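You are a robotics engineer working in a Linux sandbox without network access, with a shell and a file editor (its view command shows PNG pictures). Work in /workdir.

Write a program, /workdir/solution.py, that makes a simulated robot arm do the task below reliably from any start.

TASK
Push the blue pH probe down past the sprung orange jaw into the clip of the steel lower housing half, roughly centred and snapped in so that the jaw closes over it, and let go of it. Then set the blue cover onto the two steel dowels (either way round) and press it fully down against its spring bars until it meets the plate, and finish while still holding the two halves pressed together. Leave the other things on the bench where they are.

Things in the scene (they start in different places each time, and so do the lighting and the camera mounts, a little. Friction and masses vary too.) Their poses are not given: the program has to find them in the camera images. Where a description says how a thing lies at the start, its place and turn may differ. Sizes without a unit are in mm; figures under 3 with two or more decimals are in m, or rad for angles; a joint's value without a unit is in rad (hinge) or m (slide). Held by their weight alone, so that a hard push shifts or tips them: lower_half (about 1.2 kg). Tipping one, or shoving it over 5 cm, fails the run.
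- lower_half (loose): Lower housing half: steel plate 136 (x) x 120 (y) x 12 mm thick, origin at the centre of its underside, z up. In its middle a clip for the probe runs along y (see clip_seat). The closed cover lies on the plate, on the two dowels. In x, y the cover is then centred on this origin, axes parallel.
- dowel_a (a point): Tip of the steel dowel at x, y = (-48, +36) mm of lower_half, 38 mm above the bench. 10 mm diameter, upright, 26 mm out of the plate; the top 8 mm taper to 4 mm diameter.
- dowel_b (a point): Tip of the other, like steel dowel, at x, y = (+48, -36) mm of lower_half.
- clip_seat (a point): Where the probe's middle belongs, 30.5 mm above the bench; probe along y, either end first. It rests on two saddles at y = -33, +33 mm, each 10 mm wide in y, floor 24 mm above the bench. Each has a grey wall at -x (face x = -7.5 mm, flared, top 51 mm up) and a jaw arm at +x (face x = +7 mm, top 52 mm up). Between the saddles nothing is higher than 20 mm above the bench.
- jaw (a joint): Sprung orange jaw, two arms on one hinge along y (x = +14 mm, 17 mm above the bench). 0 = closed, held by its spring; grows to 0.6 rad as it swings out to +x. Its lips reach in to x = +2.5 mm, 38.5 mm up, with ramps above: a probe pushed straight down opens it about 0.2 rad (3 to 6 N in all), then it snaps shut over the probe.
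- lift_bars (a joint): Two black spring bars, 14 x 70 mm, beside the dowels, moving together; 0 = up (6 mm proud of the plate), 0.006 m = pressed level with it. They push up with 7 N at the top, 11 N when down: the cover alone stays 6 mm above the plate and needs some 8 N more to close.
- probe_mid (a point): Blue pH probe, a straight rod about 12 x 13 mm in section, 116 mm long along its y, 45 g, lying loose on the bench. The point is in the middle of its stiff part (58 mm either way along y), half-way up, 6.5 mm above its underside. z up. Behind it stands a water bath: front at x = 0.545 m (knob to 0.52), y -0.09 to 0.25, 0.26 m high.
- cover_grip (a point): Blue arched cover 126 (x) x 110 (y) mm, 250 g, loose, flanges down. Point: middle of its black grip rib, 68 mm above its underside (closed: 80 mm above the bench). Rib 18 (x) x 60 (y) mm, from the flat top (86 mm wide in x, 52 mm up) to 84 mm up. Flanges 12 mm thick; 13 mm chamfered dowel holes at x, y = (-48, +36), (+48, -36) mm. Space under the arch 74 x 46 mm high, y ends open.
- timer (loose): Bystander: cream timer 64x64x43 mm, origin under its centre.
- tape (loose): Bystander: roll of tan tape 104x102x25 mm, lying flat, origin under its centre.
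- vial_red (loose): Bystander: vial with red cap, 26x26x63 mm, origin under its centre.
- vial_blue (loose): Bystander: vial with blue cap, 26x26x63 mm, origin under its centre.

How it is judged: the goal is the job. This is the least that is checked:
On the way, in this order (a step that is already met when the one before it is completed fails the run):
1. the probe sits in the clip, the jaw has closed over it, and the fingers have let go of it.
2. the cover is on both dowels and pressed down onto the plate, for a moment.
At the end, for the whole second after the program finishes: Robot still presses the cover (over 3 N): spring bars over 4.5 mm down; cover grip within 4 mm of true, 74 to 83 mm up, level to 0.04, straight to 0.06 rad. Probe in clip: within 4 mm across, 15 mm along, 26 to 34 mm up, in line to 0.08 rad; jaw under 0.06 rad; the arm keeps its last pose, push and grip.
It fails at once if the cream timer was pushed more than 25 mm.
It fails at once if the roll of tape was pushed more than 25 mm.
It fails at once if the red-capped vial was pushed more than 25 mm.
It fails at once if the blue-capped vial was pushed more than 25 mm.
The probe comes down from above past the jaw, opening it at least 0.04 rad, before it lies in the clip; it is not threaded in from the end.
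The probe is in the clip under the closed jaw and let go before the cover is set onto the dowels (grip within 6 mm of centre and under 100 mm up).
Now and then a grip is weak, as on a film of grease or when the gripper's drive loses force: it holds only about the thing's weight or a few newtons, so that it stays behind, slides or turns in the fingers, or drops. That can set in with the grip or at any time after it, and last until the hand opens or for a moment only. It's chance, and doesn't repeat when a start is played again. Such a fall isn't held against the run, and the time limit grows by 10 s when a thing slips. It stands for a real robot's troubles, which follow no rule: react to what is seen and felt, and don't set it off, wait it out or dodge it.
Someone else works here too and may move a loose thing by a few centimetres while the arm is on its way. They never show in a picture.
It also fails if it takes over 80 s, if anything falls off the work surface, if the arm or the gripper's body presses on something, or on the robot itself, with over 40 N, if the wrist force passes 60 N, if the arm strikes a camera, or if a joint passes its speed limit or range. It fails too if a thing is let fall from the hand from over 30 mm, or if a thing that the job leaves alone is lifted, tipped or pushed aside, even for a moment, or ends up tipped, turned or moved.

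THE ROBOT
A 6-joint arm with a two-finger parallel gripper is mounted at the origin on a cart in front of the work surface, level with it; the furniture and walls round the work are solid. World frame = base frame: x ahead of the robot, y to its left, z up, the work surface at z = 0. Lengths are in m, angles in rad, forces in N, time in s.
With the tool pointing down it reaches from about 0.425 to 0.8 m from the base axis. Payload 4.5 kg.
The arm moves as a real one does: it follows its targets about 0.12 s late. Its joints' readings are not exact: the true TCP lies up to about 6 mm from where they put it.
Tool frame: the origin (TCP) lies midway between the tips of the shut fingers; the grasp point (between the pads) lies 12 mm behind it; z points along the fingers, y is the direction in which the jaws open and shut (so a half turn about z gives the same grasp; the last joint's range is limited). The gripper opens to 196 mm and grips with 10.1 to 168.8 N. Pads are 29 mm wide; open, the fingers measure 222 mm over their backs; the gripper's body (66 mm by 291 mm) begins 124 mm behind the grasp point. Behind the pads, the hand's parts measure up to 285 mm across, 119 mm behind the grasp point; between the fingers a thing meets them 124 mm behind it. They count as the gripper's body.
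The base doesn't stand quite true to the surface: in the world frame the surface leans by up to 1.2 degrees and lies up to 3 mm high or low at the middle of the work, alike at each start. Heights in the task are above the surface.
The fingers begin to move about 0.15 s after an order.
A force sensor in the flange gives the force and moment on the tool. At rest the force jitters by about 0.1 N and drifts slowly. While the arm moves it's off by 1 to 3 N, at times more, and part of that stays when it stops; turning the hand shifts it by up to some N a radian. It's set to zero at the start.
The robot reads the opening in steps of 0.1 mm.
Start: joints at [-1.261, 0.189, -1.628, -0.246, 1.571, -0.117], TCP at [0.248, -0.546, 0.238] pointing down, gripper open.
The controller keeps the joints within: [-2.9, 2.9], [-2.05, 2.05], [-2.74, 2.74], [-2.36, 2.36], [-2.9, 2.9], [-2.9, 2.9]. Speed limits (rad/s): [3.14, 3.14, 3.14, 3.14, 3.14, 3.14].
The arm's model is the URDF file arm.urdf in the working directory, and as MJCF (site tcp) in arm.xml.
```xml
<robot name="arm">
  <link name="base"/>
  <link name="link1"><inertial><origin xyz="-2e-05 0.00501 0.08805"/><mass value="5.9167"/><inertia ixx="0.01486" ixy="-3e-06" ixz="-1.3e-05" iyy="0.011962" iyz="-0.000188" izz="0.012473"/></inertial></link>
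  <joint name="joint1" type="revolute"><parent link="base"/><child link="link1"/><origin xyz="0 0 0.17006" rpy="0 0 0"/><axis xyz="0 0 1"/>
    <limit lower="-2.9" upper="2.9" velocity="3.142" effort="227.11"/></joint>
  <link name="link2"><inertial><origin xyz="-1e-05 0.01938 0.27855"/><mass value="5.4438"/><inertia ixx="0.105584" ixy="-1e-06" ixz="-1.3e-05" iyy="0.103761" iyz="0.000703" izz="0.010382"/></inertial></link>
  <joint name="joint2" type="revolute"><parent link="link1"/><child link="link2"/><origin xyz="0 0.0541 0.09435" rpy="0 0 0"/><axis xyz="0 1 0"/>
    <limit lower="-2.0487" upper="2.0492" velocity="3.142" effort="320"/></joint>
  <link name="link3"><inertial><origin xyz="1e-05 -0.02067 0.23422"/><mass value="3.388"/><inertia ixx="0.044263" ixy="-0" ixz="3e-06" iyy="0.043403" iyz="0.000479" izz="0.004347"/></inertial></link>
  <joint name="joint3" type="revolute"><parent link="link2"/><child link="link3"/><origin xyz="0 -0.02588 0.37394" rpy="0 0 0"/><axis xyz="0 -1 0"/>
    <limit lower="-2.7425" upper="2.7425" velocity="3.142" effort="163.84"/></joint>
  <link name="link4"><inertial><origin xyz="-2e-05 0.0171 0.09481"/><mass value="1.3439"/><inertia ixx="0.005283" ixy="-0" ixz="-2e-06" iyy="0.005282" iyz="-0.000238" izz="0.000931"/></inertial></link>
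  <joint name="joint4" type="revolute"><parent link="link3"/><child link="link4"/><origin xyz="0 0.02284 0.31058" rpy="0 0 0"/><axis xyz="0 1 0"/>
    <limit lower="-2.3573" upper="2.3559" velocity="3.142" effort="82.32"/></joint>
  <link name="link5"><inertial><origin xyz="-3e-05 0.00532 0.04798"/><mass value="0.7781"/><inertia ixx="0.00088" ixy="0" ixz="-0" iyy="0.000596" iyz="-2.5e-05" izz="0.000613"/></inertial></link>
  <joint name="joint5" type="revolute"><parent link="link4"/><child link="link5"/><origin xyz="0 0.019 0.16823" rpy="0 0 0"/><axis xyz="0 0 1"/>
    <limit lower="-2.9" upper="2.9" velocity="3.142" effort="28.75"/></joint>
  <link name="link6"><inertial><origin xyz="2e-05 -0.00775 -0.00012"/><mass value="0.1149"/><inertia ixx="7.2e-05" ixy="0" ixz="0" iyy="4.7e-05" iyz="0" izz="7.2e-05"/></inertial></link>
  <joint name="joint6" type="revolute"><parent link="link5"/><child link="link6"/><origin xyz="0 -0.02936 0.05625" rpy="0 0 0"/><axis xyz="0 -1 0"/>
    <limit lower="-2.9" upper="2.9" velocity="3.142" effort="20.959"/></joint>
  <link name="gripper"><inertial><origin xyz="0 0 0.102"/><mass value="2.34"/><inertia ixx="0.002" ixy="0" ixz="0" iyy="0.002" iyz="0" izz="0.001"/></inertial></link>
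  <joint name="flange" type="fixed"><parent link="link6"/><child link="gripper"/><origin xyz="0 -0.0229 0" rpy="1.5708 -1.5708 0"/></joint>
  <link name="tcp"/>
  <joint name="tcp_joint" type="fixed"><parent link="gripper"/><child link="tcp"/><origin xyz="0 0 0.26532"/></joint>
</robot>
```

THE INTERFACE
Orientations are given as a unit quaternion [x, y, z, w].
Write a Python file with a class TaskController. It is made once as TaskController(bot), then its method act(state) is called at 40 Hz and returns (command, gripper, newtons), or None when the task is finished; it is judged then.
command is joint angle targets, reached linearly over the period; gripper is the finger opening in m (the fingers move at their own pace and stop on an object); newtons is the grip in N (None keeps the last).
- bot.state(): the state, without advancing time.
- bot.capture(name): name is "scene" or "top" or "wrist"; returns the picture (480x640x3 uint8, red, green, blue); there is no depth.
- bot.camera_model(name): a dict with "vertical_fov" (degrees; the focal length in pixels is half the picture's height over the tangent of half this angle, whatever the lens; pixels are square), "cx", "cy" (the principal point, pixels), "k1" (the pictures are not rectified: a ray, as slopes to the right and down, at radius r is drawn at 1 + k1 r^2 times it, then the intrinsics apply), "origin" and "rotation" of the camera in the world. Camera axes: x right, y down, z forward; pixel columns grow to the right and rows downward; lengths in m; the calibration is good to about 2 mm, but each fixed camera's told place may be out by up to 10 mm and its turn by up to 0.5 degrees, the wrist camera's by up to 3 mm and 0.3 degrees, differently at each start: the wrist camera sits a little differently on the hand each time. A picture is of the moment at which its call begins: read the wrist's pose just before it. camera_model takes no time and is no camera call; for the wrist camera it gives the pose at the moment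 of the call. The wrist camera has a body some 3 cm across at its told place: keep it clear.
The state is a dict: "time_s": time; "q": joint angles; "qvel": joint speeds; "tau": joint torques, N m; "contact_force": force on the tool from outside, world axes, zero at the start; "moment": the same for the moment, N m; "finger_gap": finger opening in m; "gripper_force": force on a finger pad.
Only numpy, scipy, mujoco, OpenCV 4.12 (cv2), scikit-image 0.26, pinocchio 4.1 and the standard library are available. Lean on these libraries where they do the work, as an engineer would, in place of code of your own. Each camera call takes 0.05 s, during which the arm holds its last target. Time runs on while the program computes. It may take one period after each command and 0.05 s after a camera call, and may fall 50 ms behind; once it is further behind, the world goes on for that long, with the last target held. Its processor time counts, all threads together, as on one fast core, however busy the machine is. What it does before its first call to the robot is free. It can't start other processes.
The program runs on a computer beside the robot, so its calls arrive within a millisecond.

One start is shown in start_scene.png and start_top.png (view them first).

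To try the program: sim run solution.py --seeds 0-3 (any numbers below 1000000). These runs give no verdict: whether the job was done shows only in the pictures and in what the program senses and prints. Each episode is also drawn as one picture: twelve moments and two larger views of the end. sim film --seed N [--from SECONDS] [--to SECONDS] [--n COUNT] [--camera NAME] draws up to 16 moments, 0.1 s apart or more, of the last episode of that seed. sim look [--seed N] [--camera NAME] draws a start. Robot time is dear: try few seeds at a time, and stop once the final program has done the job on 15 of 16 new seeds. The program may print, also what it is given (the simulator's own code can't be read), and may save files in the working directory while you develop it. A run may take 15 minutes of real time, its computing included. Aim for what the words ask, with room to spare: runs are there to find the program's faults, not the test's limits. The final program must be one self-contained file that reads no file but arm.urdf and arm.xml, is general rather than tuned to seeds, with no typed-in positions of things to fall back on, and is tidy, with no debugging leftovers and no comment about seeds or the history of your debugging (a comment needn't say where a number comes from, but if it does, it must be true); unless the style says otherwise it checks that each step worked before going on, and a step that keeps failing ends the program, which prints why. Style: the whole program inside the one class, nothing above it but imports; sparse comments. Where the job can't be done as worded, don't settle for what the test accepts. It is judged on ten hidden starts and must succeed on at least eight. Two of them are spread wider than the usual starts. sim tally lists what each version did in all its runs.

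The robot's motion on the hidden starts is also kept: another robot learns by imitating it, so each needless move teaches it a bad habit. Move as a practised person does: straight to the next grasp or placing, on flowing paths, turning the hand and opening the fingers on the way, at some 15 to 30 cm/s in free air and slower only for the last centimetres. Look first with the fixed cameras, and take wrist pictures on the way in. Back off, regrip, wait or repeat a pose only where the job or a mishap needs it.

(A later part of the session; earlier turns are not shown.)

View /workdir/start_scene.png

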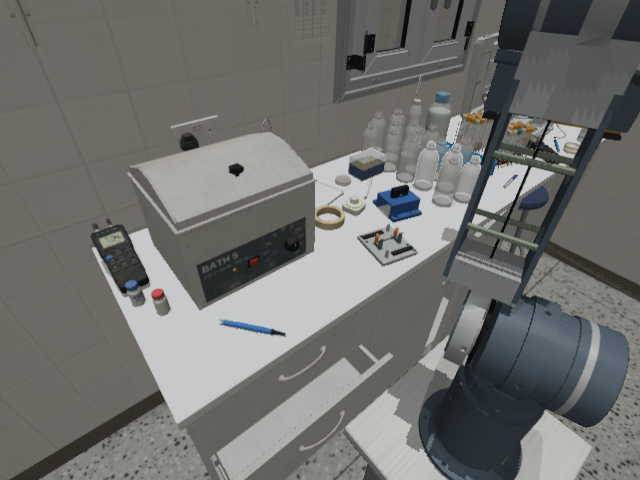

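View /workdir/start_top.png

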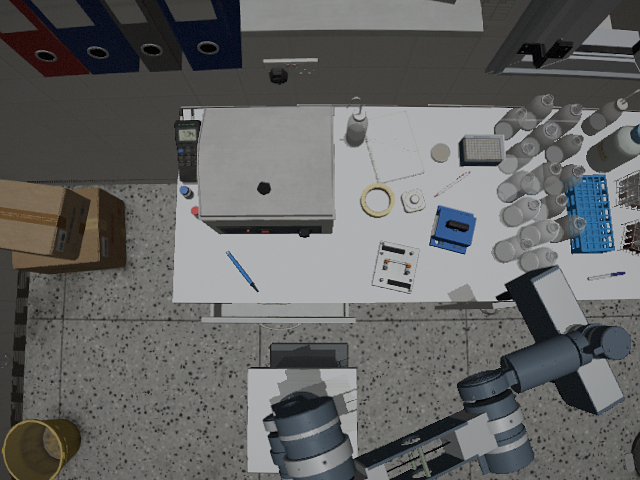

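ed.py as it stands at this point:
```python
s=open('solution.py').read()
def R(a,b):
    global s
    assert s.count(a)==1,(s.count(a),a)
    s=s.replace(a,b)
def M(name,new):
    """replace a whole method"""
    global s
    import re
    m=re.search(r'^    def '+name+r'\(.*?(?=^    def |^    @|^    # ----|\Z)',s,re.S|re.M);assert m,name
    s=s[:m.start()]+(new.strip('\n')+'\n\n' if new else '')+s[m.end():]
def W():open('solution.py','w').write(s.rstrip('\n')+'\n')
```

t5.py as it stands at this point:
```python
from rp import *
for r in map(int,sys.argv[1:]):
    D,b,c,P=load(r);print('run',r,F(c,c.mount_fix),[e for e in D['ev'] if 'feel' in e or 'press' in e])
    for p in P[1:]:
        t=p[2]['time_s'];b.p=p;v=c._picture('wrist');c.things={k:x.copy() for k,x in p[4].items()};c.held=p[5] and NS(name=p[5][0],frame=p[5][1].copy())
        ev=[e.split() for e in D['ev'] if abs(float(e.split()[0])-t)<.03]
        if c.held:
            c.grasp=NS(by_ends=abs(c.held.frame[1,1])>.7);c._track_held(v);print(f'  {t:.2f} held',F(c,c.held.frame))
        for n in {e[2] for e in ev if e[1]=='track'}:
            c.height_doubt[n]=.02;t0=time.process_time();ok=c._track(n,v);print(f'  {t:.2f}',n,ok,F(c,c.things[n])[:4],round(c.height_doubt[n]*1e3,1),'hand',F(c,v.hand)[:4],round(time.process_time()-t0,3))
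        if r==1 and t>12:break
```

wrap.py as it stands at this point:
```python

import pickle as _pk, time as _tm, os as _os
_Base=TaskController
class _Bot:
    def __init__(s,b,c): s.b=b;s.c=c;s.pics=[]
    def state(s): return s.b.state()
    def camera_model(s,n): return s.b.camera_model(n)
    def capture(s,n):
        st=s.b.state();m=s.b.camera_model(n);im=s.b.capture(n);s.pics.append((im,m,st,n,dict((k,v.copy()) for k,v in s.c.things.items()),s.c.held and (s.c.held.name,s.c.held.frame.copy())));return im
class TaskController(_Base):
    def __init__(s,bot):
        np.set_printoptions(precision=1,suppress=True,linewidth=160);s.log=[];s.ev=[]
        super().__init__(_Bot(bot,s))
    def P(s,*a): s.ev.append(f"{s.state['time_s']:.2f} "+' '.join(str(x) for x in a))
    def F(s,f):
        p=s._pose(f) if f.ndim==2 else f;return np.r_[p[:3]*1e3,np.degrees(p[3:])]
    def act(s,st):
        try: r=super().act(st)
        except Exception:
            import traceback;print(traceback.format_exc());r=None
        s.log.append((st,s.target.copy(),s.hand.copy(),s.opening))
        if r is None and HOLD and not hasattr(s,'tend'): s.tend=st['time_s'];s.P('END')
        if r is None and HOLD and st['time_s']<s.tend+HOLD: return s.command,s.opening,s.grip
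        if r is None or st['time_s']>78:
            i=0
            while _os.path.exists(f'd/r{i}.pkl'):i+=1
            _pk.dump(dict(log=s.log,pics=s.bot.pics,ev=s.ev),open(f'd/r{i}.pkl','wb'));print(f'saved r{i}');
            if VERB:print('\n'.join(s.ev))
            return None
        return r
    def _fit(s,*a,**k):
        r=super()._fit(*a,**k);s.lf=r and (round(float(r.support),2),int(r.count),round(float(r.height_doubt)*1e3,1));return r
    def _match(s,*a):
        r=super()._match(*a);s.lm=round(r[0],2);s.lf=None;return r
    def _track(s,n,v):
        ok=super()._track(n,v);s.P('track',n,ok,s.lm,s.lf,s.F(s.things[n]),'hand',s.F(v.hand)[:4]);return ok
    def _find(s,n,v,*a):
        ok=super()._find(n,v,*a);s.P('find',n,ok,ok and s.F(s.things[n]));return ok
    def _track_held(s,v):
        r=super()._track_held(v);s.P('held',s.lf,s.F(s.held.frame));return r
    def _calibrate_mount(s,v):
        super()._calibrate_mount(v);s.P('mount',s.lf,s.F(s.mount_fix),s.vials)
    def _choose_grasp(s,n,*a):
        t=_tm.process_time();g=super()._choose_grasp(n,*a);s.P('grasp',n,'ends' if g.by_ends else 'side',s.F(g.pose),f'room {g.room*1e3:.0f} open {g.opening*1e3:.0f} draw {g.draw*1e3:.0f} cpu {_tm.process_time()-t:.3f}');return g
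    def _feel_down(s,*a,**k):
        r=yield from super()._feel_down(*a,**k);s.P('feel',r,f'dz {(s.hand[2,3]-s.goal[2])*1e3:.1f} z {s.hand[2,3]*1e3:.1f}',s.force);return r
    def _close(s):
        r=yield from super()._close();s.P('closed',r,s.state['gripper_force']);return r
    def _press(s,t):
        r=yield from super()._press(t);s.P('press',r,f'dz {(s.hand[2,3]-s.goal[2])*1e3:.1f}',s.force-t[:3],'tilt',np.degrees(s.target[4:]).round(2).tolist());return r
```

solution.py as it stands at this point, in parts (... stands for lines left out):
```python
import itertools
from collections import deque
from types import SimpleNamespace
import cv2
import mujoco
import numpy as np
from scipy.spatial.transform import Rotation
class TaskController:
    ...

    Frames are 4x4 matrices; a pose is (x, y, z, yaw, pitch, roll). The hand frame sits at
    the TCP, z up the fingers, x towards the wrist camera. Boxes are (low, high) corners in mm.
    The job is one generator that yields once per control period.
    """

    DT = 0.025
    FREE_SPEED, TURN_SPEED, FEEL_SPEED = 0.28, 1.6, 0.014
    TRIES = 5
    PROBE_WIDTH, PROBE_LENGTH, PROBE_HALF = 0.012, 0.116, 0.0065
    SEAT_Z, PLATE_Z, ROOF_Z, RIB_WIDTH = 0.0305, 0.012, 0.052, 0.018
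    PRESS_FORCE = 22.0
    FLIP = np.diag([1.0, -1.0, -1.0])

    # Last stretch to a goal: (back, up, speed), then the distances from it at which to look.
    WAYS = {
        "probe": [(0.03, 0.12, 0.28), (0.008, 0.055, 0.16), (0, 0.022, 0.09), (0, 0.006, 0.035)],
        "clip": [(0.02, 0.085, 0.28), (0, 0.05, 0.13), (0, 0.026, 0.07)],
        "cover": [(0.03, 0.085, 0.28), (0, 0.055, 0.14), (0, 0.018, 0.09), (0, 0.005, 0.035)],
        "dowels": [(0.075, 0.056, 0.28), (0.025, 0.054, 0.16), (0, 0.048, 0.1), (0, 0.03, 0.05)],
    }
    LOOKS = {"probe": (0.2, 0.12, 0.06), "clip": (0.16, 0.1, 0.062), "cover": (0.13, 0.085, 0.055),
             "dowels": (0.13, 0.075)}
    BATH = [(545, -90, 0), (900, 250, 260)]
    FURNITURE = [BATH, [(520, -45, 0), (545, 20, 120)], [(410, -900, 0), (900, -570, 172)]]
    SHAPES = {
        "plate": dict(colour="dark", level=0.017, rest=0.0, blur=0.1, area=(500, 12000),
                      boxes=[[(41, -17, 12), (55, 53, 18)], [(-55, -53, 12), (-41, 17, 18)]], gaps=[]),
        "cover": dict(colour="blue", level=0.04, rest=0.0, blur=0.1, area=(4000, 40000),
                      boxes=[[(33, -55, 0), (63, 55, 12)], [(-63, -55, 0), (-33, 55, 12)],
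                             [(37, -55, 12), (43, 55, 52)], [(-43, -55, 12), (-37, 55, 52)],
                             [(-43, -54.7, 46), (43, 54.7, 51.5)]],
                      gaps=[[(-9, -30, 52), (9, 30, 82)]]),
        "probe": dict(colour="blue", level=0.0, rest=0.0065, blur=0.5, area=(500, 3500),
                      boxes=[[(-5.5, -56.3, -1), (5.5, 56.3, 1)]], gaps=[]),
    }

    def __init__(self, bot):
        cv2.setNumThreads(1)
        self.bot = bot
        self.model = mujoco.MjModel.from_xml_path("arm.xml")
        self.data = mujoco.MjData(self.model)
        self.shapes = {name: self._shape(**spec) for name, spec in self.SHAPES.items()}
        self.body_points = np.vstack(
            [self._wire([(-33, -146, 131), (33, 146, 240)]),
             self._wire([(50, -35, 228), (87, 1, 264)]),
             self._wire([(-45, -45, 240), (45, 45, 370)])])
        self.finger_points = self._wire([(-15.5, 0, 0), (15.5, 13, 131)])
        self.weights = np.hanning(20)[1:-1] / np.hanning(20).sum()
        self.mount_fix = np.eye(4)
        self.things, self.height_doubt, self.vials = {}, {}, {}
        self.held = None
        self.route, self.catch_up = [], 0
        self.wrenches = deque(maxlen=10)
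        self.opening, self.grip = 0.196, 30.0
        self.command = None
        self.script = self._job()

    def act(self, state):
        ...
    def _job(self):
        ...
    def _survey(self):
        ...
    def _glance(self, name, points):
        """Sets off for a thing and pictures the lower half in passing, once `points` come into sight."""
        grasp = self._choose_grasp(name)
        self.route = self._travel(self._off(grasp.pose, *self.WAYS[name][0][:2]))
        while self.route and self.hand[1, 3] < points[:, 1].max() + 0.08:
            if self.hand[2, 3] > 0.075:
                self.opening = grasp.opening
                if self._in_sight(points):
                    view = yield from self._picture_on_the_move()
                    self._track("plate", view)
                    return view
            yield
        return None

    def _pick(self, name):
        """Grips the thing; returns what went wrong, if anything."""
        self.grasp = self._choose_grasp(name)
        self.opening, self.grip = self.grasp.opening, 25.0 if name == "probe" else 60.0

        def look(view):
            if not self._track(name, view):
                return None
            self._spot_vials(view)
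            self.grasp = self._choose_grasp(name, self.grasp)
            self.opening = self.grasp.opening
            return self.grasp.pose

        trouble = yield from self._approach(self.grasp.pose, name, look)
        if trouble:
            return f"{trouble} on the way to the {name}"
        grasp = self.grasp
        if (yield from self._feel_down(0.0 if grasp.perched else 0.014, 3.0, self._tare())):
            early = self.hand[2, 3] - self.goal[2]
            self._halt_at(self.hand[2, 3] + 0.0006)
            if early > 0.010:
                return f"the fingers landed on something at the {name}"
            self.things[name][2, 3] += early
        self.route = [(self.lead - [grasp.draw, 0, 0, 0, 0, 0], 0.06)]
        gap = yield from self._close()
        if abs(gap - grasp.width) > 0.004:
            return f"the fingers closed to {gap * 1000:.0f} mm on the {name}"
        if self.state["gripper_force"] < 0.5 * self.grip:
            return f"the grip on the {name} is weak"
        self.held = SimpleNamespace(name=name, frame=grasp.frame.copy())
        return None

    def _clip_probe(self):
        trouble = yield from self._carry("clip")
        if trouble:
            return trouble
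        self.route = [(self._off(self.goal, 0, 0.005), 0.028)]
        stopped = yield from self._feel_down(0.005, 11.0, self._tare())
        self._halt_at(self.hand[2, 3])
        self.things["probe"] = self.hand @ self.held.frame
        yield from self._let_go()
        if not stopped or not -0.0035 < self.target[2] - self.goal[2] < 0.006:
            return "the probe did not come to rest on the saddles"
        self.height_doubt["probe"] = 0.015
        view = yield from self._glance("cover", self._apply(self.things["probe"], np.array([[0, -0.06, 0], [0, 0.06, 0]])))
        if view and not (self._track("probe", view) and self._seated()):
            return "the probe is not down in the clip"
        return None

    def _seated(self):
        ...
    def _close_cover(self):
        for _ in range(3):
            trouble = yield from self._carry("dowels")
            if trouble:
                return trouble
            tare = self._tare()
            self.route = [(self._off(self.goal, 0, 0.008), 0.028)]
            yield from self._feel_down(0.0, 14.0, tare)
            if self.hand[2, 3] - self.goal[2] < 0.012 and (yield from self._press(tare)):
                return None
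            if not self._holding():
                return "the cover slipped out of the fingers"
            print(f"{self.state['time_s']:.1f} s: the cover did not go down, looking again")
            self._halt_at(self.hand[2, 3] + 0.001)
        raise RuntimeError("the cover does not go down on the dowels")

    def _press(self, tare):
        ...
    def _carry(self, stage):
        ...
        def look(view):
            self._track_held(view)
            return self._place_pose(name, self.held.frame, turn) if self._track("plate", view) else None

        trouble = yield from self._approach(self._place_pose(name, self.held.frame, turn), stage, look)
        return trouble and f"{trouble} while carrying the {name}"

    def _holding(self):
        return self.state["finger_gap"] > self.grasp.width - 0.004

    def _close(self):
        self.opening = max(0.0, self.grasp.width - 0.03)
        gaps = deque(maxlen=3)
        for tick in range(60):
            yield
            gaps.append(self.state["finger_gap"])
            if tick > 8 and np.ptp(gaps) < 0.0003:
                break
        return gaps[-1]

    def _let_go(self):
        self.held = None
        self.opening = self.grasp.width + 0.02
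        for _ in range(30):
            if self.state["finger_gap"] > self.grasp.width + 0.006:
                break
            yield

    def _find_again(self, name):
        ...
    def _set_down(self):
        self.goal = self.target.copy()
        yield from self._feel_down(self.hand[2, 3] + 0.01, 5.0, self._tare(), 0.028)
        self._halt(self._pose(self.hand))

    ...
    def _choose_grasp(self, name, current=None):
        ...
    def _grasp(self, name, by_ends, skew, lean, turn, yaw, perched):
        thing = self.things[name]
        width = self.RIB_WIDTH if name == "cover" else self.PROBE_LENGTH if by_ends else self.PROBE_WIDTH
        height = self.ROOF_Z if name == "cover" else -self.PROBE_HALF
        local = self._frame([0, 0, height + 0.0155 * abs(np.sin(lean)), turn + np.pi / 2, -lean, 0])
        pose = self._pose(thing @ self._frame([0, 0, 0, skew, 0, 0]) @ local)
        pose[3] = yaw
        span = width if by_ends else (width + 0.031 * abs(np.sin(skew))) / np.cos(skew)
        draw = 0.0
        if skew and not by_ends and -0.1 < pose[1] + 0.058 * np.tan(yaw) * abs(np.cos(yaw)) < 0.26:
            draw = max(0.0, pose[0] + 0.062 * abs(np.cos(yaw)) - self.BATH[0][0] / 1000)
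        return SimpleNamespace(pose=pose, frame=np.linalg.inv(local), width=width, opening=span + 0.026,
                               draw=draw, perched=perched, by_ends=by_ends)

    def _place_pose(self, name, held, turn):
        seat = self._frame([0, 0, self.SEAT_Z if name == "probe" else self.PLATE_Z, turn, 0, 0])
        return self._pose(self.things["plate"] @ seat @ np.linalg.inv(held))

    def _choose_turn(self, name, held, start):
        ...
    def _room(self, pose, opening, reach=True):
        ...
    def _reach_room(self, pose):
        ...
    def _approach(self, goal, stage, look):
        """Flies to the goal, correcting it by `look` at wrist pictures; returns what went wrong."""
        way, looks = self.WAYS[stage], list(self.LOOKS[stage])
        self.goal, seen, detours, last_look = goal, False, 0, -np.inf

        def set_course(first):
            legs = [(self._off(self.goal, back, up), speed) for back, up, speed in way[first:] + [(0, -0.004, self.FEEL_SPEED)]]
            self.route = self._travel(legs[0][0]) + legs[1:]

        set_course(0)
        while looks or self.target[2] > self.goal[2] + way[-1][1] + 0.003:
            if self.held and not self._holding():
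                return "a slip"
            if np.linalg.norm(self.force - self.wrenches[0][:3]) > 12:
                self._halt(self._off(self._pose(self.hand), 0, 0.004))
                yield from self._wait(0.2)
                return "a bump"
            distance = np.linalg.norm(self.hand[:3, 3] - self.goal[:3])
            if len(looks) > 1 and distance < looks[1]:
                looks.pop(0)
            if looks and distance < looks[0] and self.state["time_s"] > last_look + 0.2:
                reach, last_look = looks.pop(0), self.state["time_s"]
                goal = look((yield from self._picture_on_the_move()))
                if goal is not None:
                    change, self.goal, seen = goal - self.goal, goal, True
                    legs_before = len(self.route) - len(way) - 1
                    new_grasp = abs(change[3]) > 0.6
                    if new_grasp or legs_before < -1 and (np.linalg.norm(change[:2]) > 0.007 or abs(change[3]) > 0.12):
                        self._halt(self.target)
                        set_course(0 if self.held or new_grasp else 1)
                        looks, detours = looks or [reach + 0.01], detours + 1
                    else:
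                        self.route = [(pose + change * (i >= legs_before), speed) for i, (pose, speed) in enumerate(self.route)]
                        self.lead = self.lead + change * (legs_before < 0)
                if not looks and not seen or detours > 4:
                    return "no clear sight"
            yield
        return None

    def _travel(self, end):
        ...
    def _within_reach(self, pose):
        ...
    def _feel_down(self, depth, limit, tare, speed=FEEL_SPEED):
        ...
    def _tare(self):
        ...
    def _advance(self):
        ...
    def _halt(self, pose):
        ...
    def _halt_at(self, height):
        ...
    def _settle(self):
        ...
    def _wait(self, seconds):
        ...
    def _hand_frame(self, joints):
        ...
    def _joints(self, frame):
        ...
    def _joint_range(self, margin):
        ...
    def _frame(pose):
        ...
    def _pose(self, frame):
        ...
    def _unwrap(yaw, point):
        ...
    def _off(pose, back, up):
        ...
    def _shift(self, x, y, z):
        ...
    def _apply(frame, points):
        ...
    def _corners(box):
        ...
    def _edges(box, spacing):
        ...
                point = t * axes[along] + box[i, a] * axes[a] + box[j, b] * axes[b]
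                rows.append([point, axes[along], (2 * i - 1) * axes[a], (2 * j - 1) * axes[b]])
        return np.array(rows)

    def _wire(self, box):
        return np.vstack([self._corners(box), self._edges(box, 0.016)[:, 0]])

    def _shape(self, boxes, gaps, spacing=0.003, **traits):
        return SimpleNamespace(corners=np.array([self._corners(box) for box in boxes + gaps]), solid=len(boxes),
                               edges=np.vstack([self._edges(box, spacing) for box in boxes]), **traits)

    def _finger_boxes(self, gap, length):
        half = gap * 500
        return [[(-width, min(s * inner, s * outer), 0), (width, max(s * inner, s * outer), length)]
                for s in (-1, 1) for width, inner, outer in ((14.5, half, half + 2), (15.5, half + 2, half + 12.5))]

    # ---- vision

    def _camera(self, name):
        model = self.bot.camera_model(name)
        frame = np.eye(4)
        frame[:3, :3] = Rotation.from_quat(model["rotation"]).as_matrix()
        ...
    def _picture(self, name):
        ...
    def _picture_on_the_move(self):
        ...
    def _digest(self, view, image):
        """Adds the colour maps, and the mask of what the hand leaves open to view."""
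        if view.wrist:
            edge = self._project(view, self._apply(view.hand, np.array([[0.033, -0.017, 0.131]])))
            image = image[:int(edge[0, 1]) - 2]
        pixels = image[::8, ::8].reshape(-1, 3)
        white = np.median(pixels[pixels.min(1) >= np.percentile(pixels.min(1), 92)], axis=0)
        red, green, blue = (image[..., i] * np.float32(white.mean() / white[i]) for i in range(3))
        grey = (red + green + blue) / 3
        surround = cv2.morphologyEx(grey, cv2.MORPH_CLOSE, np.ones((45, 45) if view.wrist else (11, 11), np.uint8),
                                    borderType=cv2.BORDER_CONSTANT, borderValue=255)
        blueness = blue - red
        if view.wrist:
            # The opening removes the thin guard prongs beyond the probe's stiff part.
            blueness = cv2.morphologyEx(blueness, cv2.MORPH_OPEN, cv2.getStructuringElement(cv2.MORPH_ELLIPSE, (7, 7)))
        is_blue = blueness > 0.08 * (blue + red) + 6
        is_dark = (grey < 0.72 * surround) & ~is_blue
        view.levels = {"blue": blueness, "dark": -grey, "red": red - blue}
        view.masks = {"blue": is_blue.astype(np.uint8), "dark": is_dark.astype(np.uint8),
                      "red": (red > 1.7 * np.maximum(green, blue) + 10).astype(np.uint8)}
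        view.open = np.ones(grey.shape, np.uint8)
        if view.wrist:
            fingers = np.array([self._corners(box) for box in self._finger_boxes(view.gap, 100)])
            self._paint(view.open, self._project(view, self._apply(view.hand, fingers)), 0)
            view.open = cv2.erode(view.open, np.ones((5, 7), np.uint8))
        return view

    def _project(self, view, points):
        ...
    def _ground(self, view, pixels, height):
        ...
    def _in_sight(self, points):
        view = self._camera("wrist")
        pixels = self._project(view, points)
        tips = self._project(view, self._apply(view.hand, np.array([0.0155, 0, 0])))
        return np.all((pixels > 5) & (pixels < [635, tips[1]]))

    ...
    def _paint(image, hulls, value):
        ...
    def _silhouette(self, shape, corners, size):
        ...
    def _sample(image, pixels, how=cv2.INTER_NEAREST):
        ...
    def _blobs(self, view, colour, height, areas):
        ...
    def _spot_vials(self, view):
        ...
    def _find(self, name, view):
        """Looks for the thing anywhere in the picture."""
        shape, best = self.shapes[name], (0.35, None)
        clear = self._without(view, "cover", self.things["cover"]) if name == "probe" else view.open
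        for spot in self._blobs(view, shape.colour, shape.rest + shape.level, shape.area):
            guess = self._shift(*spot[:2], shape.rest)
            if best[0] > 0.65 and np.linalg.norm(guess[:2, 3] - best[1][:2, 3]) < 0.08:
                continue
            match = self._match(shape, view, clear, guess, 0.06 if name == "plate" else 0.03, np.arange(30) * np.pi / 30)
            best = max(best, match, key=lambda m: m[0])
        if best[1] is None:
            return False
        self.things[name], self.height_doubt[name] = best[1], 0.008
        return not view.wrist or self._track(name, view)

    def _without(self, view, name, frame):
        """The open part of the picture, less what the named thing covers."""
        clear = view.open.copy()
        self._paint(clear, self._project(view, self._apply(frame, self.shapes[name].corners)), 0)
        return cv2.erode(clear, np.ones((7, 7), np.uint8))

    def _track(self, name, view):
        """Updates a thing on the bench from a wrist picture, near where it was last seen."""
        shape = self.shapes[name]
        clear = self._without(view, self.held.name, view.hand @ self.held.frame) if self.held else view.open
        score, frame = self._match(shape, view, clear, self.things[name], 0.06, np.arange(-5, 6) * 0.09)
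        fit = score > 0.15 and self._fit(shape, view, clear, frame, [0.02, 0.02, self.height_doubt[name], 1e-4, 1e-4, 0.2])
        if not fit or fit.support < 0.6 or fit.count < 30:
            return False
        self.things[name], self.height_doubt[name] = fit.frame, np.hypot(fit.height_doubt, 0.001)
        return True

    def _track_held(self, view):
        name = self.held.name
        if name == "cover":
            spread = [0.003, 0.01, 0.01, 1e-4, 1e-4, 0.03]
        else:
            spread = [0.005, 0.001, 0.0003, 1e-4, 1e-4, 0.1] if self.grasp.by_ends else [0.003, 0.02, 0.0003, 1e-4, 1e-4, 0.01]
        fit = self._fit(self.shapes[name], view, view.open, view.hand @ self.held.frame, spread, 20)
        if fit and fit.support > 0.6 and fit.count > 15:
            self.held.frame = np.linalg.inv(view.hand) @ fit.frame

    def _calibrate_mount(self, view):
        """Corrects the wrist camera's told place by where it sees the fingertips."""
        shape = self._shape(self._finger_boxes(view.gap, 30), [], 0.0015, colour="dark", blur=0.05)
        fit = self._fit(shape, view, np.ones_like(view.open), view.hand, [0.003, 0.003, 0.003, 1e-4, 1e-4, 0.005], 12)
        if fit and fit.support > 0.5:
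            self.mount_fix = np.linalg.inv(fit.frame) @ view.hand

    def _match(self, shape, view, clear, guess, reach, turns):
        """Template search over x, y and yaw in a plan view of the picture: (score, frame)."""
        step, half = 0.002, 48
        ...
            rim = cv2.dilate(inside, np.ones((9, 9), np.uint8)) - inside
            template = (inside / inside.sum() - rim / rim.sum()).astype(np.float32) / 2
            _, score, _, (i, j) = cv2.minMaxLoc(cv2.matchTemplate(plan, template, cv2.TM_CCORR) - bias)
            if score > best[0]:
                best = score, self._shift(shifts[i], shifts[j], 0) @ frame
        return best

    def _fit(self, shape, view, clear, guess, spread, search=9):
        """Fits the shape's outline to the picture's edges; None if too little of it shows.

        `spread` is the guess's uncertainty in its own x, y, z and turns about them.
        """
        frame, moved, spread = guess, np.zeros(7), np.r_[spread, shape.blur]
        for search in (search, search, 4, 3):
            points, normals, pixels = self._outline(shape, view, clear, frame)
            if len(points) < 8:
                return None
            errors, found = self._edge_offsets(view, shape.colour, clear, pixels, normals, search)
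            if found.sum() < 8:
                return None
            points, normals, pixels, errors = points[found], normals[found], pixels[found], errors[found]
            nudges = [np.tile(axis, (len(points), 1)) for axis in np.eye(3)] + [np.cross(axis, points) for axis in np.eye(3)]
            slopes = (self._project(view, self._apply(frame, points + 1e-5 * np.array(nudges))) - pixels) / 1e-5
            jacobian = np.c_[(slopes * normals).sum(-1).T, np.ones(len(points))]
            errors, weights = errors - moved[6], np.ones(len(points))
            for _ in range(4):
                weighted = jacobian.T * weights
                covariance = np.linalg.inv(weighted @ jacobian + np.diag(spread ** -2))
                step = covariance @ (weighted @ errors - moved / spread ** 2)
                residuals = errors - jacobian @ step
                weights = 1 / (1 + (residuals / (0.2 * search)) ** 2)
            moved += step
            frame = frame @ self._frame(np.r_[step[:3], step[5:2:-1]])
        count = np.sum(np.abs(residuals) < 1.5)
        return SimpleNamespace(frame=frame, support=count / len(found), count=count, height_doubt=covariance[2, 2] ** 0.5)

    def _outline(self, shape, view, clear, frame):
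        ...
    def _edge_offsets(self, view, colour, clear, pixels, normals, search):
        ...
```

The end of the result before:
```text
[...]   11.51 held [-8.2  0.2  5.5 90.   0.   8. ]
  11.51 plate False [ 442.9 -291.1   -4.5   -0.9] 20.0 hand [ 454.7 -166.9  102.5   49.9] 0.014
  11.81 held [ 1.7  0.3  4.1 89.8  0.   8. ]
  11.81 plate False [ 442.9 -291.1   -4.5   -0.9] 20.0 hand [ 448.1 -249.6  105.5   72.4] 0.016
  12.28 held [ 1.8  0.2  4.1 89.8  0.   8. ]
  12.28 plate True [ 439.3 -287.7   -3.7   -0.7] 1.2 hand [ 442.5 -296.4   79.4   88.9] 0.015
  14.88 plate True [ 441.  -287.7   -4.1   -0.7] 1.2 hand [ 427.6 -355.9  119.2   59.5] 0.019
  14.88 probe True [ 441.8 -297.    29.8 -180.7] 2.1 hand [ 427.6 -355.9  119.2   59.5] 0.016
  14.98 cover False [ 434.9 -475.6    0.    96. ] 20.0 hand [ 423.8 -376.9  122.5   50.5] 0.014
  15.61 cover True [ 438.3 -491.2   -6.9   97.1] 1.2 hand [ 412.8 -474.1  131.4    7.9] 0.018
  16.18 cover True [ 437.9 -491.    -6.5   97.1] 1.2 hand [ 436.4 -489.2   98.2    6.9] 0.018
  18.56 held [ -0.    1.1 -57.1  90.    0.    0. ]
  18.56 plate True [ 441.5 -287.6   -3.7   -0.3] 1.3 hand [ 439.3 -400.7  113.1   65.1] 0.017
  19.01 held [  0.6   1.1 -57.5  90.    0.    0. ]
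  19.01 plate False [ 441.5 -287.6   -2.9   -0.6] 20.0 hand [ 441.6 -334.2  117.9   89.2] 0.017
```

```bash
cd /workdir; python - <<'E'
from ed import *
import ed,re
M('_finger_boxes','''
    def _finger_boxes(self, gap, length):
        pad, finger = (gap * 500, gap * 500 + 2, 4), (gap * 500 + 2, gap * 500 + 13, 0)
        return [[(-14.5, min(side * inner, side * outer), tip), (14.5, max(side * inner, side * outer), length)]
                for side in (-1, 1) for inner, outer, tip in (pad, finger)]
''')
R("np.r_[spread, shape.blur]","np.r_[spread, blur]")
R("guess, spread, search=9):","guess, spread, search, blur=1.0):")
R("`spread` is the guess's uncertainty in its own x, y, z and turns about them.","`spread` is the guess's uncertainty in its own x, y, z and turns about them; `blur` is\n        how many pixels the outline as a whole may swell or shrink.")
ed.s=re.sub(r' blur=0\.[15],','',ed.s)
R(', blur=0.05)',')')
R("1e-4, 0.005], 12)","1e-4, 0.005], 12, 0.1)")
R("56.3, -1), (5.5, 56.3","56.7, -1), (5.5, 56.7")
R("[(-15.5, 0, 0), (15.5, 13, 131)]","[(-14.5, 0, 0), (14.5, 13, 131)]")
R("0.0155 * abs","0.0145 * abs");R("0.031 * abs","0.029 * abs");R("[0.0155, 0, 0]","[0.0145, 0, 0]")
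R("spacing=0.003","spacing=0.0025")
M('_track','''
    def _track(self, name, view):
        """Updates a thing on the bench from a wrist picture, near where it was last seen."""
        shape, doubt = self.shapes[name], self.height_doubt[name]
        clear = self._without(view, self.held.name, view.hand @ self.held.frame) if self.held else view.open
        score, frame = self._match(shape, view, clear, self.things[name], 0.06, np.arange(-5, 6) * 0.09)
        if score < 0.15:
            return False
        fit = self._fit(shape, view, clear, frame, [0.02, 0.02, doubt, 1e-4, 1e-4, 0.2], int(8 + 400 * doubt))
        if fit and fit.height_doubt < 0.005:
            doubt = np.hypot(fit.height_doubt, 0.001)
        else:
            fit = self._fit(shape, view, clear, frame, [0.02, 0.02, 1e-4, 1e-4, 1e-4, 0.2], 10)
        if not fit or fit.support < 0.6 or fit.count < 30:
            return False
        self.things[name], self.height_doubt[name] = fit.frame, doubt
        return True

    def _jaw_side(self, view):
        """+1 if the orange jaw shows on the +x side of the lower half's frame, -1 if opposite, else 0."""
        spots = np.array(list(itertools.product((-1, 1), (0.006, 0.008, 0.01), (-0.033, 0.033))))
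        points = np.c_[spots[:, 0] * spots[:, 1], spots[:, 2], np.full(len(spots), 0.048)]
        pixels = self._project(view, self._apply(self.things["plate"], points))[None]
        vote = np.maximum(self._sample(view.levels["red"], pixels)[0], 0) @ spots[:, 0]
        return np.sign(vote) * (abs(vote) > 80)
''')
R("guess = self._shift(*spot[:2], shape.rest)","guess = self._shift(*spot[:2], shape.rest + self.BENCH_HIGHEST)")
R("best[1], 0.008","best[1], 0.03 if view.wrist else 0.008")
R("    PRESS_FORCE = 22.0\n","    BENCH_HIGHEST = 0.003\n    PRESS_FORCE = 22.0\n")
ed.s=re.sub(r'    # Last stretch.*?\n\n',lambda m:'''    # The last stretch to each goal. way: legs of (back, up, speed); looks: distances from the
    # goal at which to take wrist pictures; feel: height from which on contact is expected.
    STAGES = {
        "probe": dict(way=[(0.03, 0.12, 0.28), (0.008, 0.055, 0.16), (0, 0.024, 0.1), (0, 0.01, 0.04),
                           (0, 0.003, 0.014), (0, -0.012, 0.007)], looks=(0.2, 0.12, 0.06), feel=0.012),
        "clip": dict(way=[(0.02, 0.085, 0.28), (0, 0.05, 0.13), (0, 0.028, 0.07), (0, 0.005, 0.025),
                          (0, -0.004, 0.012)], looks=(0.16, 0.1, 0.062), feel=0.03),
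        "cover": dict(way=[(0.03, 0.085, 0.28), (0, 0.055, 0.14), (0, 0.02, 0.1), (0, 0.008, 0.04),
                           (0, 0.003, 0.016), (0, -0.01, 0.008)], looks=(0.13, 0.085, 0.055), feel=0.01),
        "dowels": dict(way=[(0.075, 0.056, 0.28), (0.025, 0.054, 0.16), (0, 0.048, 0.1), (0, 0.033, 0.05),
                            (0, 0.008, 0.024), (0, 0.001, 0.012)], looks=(0.13, 0.075), feel=0.034),
    }

''',ed.s,1,re.S)
R("FREE_SPEED, TURN_SPEED, FEEL_SPEED = 0.28, 1.6, 0.014","FREE_SPEED, TURN_SPEED = 0.28, 1.6")
R("*self.WAYS[name][0][:2]",'*self.STAGES[name]["way"][0][:2]')
R("way, looks = self.WAYS[stage], list(self.LOOKS[stage])",'way, looks = self.STAGES[stage]["way"], list(self.STAGES[stage]["looks"])')
R("way[first:] + [(0, -0.004, self.FEEL_SPEED)]]","way[first:]]")
R("way[-1][1] + 0.003:",'self.STAGES[stage]["feel"]:')
R("legs_before = len(self.route) - len(way) - 1","legs_before = len(self.route) - len(way)")
M('_feel_down','''
    def _feel(self, limit, tare):
        """Follows the route down; true if it stopped at a force of `limit` before the end."""
        while self.route or self.target[2] > self.lead[2] + 0.0003:
            force = self.force - tare[:3]
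            if force[2] > limit or np.linalg.norm(force) > limit + 12:
                return True
            yield
        return False
''')
R('''        if (yield from self._feel_down(0.0 if grasp.perched else 0.014, 3.0, self._tare())):
''','''        if grasp.perched:
            self.route = [(self.goal, 0.014)]
        if (yield from self._feel(4.0, self._tare())):
''')
R("if early > 0.010:","if early > 0.009:")
R('''        if abs(gap - grasp.width) > 0.004:
            return f"the fingers closed to {gap * 1000:.0f} mm on the {name}"
        if self.state["gripper_force"] < 0.5 * self.grip:
            return f"the grip on the {name} is weak"
''','''        if abs(gap - grasp.width) < 0.004 and self.state["gripper_force"] < 0.5 * self.grip:
            print(f"{self.state['time_s']:.1f} s: the grip on the {name} is weak, gripping again")
            yield from self._let_go()
            gap = yield from self._close()
        if abs(gap - grasp.width) > 0.004:
            return f"the fingers closed to {gap * 1000:.0f} mm on the {name}"
''')
R("25.0 if name","35.0 if name")
M('_close','''
    def _close(self):
        self.opening = max(0.0, self.grasp.width - 0.03)
        gaps = deque(maxlen=14)
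        for _ in range(80):
            yield
            gaps.append(self.state["finger_gap"])
            firm = self.state["gripper_force"] > 0.8 * self.grip and np.ptp(list(gaps)[-3:]) < 0.0003
            if len(gaps) > 6 and firm or len(gaps) == gaps.maxlen and np.ptp(gaps) < 0.0003:
                break
        return gaps[-1]
''')
R('''        self.route = [(self._off(self.goal, 0, 0.005), 0.028)]
        stopped = yield from self._feel_down(0.005, 11.0, self._tare())
        self._halt_at(self.hand[2, 3])
''','''        tare = self._tare()
        for limit in (11.0, 17.0, 24.0):
            stopped = yield from self._feel(limit, tare)
            height = self.hand[2, 3] - self.goal[2]
            if not stopped or height < 0.005:
                break
            self._halt_at(self.hand[2, 3] - 0.001)
            self.route = [(self._off(self.goal, 0, -0.004), 0.012)]
        self._halt_at(self.hand[2, 3])
''')
R("not -0.0035 < self.target[2] - self.goal[2] < 0.006","height > 0.005")
R('''            self.route = [(self._off(self.goal, 0, 0.008), 0.028)]
            yield from self._feel_down(0.0, 14.0, tare)
''','''            yield from self._feel(14.0, tare)
''')
R('''        self.goal = self.target.copy()
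        yield from self._feel_down(self.hand[2, 3] + 0.01, 5.0, self._tare(), 0.028)
''','''        yield from self._wait(0.3)
        self.route = [(self._off(self.target, 0, -self.target[2] - 0.01), 0.018)]
        yield from self._feel(5.0, self._tare())
''')
R('''            return self._place_pose(name, self.held.frame, turn) if self._track("plate", view) else None
''','''            if not self._track("plate", view):
                return None
            self.jaw_side = self.jaw_side or self._jaw_side(view)
            return self._place_pose(name, self.held.frame, turn)
''')
R('''        seat = self._frame([0, 0, self.SEAT_Z if name == "probe" else self.PLATE_Z, turn, 0, 0])
''','''        """The probe is aimed a little towards the jaw, which yields, and away from the wall."""
        spot = [0.0005 * self.jaw_side, 0, self.SEAT_Z] if name == "probe" else [0, 0, self.PLATE_Z]
        seat = self._frame([*spot, turn, 0, 0])
''')
R("        self.held = None\n        self.route,","        self.held, self.jaw_side = None, 0\n        self.route,")
W()
w=open('wrap.py').read()
w=w.replace("_feel_down","_feel").replace("""        s.log.append(""","""        if len(s.log)%8==0 and s.target[2]<.03 and not s.held or np.linalg.norm(s.force)>30:s.dump(0)
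        s.log.append(""")
w=w.replace("""        if len(s.log)%8==0 and s.target[2]<.03 and not s.held or np.linalg.norm(s.force)>30:s.dump(0)
""","""        if np.linalg.norm(s.force)>35 and not hasattr(s,'big'):s.big=1;print('BIG FORCE',st['time_s'],s.force,'\\n'.join(s.ev[-12:]))
""").replace("s.F(s.held.frame))","s.F(s.held.frame),'jaw',s.jaw_side)")
open('wrap.py','w').write(w)
E
sed -i 's/=.02;/=.012;/' t5.py; python t5.py 0 1 2
```

```text
run 0 [-2.5  2.5  2.2  0.2 -0.   0. ] ['5.57 feel True dz -2.8 z 7.8 [-5.  -4.2  3.2]', '10.34 feel True dz 2.3 z 29.7 [-6.8 -0.6 10.9]', '13.82 feel True dz 3.8 z 50.7 [ 1.4 -4.8  3.7]', '17.57 feel False dz 1.8 z 66.9 [-3.5 -1.9  6.9]', '19.24 press True dz -0.5 [-5.  6. 21.] [0.96, 2.77, 0.13]']
  3.12 probe True [521.6 221.7  11.3 175.9] 3.3 hand [455.9 114.6 143.  -14.8] 0.017
  3.59 probe True [520.4 220.8  12.2 176. ] 2.7 hand [492.6 218.5 122.7  -5.5] 0.017
  4.04 probe True [520.4 221.   11.  175.7] 3.9 hand [513.  221.7  65.6  -4. ] 0.017
  8.04 held [   0.1   -0.     1.1 -180.4  -20.1    0.1]
  8.04 plate True [ 476.4 -262.1    2.7 -189.8] 3.5 hand [ 443.6 -155.   136.3   -4.9] 0.017
  8.39 held [   0.2    0.     1.1 -180.1  -20.1    0. ]
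  8.39 plate True [ 477.6 -262.7    2.5 -189.7] 3.1 hand [ 447.5 -227.8  114.3   -6.4] 0.016
  8.79 held [   0.2    0.     1.  -180.4  -20.1    0.1]
  8.79 plate True [ 478.8 -262.7    0.3 -189.6] 2.7 hand [ 472.3 -262.4   86.8   -9.6] 0.016
  12.02 plate True [ 480.4 -262.6    2.6 -189.4] 1.2 hand [ 518.2 -383.   125.2   60. ] 0.016
  12.02 probe True [ 480.1 -261.6   31.  -189.2] 2.4 hand [ 518.2 -383.   125.2   60. ] 0.016
  12.09 cover True [ 533.6 -452.9   -0.    21.6] 12.0 hand [ 522.  -395.1  126.8   67. ] 0.02
  12.19 cover True [ 533.7 -452.8   -1.6   21.5] 3.3 hand [ 525.8 -406.8  128.5   73.8] 0.017
  12.92 cover True [ 533.8 -452.8   -2.8   21.2] 3.7 hand [ 536.7 -460.1  110.9  111.3] 0.017
  15.22 held [ -0.    0.9 -51.7 -90.   -0.    0. ]
  15.22 plate True [ 479.7 -262.6    1.1 -189.5] 1.2 hand [ 477.7 -348.2  118.4   84.7] 0.016
  15.42 held [ -0.1   0.9 -51.9 270.   -0.    0. ]
  15.42 plate True [ 479.3 -262.7    1.2 -189.4] 1.4 hand [ 473.1 -311.8  119.    80.8] 0.016
run 1 [-0.   1.7  0.2  0.  -0.  -0. ] ['4.63 feel True dz 2.4 z 2.9 [-18.   -6.5  24.8]', '7.83 feel True dz 19.9 z 40.5 [-5.  -2.4 11.4]', '12.16 feel True dz 11.8 z 18.8 [-2.  -9.8  7.8]', '15.91 feel True dz 11.9 z 19.2 [ -1.6 -10.3   4.4]', '19.63 feel True dz 11.9 z 19.2 [ -1.1 -10.9   4.1]', '23.38 feel True dz 11.3 z 18.7 [-3.6 -9.4  9.9]']
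  1.41 plate True [ 473.7 -243.    -1.5   -0.3] 1.5 hand [ 300.3 -390.5  206.9  -49.2] 0.016
  2.56 probe True [446.7  44.3   2.9 172.6] 3.4 hand [400.8 -90.5 146.1 -17.5] 0.015
  3.11 probe True [444.8  38.9   7.7 172.6] 2.4 hand [425.1  36.6 112.4  -7.2] 0.015
  3.56 probe True [445.   38.8   8.9 172.6] 1.9 hand [438.9  40.7  54.1  -7.4] 0.016
  6.33 held [ -0.7   0.    6.5 180.4   0.   -0. ]
  6.33 plate True [ 469.8 -243.7    1.8   -0.1] 1.2 hand [ 451.  -128.6   99.    -3.5] 0.015
  6.58 held [  -0.6   -0.     6.5 -179.6    0.    -0. ]
  6.58 plate True [ 470.6 -243.7   -2.5   -0. ] 2.8 hand [ 452.7 -198.2  102.    -1.9] 0.015
  7.08 held [  -0.6   -0.     6.5 -179.5    0.    -0. ]
  7.08 plate True [ 471.1 -243.4   -1.6    0.2] 2.4 hand [ 464.8 -243.9   78.2   -0.4] 0.015
  9.18 plate True [ 470.9 -243.     0.8   -0.2] 1.3 hand [ 431.6 -242.3  198.4   -0.1] 0.016
  9.18 probe True [ 469.4 -241.6   45.1 -180.3] 2.7 hand [ 431.6 -242.3  198.4   -0.1] 0.014
  9.61 probe True [ 469.  -241.7   40.    -0.3] 3.0 hand [ 433.4 -245.3  195.6    6.6] 0.015
  10.58 probe True [ 467.7 -240.4    7.6   -0.4] 12.0 hand [ 466.5 -271.6  114.2   87.2] 0.017
  11.01 probe True [ 467.3 -242.8    9.    -0.5] 12.0 hand [ 467.7 -250.    56.6   89.7] 0.017
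  11.23 probe True [ 467.3 -243.7   11.3   -0.4] 12.0 hand [ 467.7 -244.2   43.7   89.6] 0.017
  13.38 plate True [ 470.5 -243.     0.9   -0.1] 1.3 hand [ 467.8 -269.3  197.7   89.5] 0.016
  13.38 probe True [ 468.7 -242.9   34.8   -0.2] 3.4 hand [ 467.8 -269.3  197.7   89.5] 0.016
run 2 [-2.6 -0.8  1.8 -0.  -0.   0. ] ['4.81 feel True dz 3.8 z 4.4 [-9.3 -3.1 15.6]', '9.58 feel True dz -2.2 z 4.5 [-3.8 -2.6  9.5]', '13.63 feel True dz 4.3 z 27.0 [ 1.6  0.3 10.3]', '16.98 feel True dz 5.1 z 51.6 [-2.7  1.6 13.7]', '21.13 feel False dz 1.6 z 66.2 [0.3 0.7 8.2]', '22.38 press True dz 0.3 [-6.3  5.2 20.5] tilt [-1.31, 0.5]']
  1.41 plate True [ 442.1 -290.3   -0.2   -0.8] 1.3 hand [ 305.8 -369.7  207.7  -49.9] 0.017
  2.78 probe True [465.6  71.1   6.5  32.7] 12.0 hand [423.7  -8.5 144.7 -18.1] 0.018
  3.38 probe True [464.5  69.6   5.9  33.2] 12.0 hand [448.9  72.3 115.  -11.1] 0.018
  3.83 probe True [464.3  70.1   5.6  33. ] 12.0 hand [463.4  62.7  55.4 -11.3] 0.017
  6.86 plate False [ 442.9 -291.1   -4.5   -0.9] 12.0 hand [432.8  69.  198.2 -11.3] 0.013
  6.86 probe False [471.1  61.6   8.8  32.9] 12.0 hand [432.8  69.  198.2 -11.3] 0.018
  6.93 probe True [463.3  62.8   9.4  78.8] 4.5 hand [431.8  69.1 199.4 -11.3] 0.015
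  7.78 probe True [463.7  62.7  11.2  78.7] 12.0 hand [439.2  67.7 118.5 -11.3] 0.017
  8.18 probe True [463.   63.1  11.1  78.8] 12.0 hand [462.7  63.2  62.1 -11.4] 0.017
  11.51 held [-9.3  0.3  5.7 89.9  0.   8. ]
  11.51 plate False [ 442.9 -291.1   -4.5   -0.9] 12.0 hand [ 454.7 -166.9  102.5   49.9] 0.013
  11.81 held [ 1.7  0.4  4.1 89.9  0.   8. ]
  11.81 plate False [ 442.9 -291.1   -4.5   -0.9] 12.0 hand [ 448.1 -249.6  105.5   72.4] 0.015
  12.28 held [ 1.8  0.4  4.1 89.9  0.   8. ]
  12.28 plate True [ 439.4 -288.4    1.5   -0.5] 1.1 hand [ 442.5 -296.4   79.4   88.9] 0.016
  14.88 plate True [ 440.7 -288.4    1.2   -0.4] 1.2 hand [ 427.6 -355.9  119.2   59.5] 0.016
  14.88 probe True [ 441.3 -297.5   31.3 -180.7] 2.2 hand [ 427.6 -355.9  119.2   59.5] 0.016
  14.98 cover False [ 434.9 -475.6    0.    96. ] 12.0 hand [ 423.8 -376.9  122.5   50.5] 0.014
  15.61 cover True [ 438.1 -491.4   -1.8   97.2] 4.1 hand [ 412.8 -474.1  131.4    7.9] 0.018
  16.18 cover True [ 438.1 -491.3    0.6   97.1] 2.3 hand [ 436.4 -489.2   98.2    6.9] 0.017
  18.56 held [  0.8   0.8 -49.2  90.    0.    0. ]
  18.56 plate True [ 441.3 -288.1    1.8   -0.4] 1.2 hand [ 439.3 -400.7  113.1   65.1] 0.017
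  19.01 held [  1.1   0.7 -49.7  90.1   0.    0. ]
  19.01 plate True [ 439.9 -288.3    1.5   -0.6] 1.7 hand [ 441.6 -334.2  117.9   89.2] 0.016
<stdin>:48: DeprecationWarning: 'count' is passed as positional argument
```

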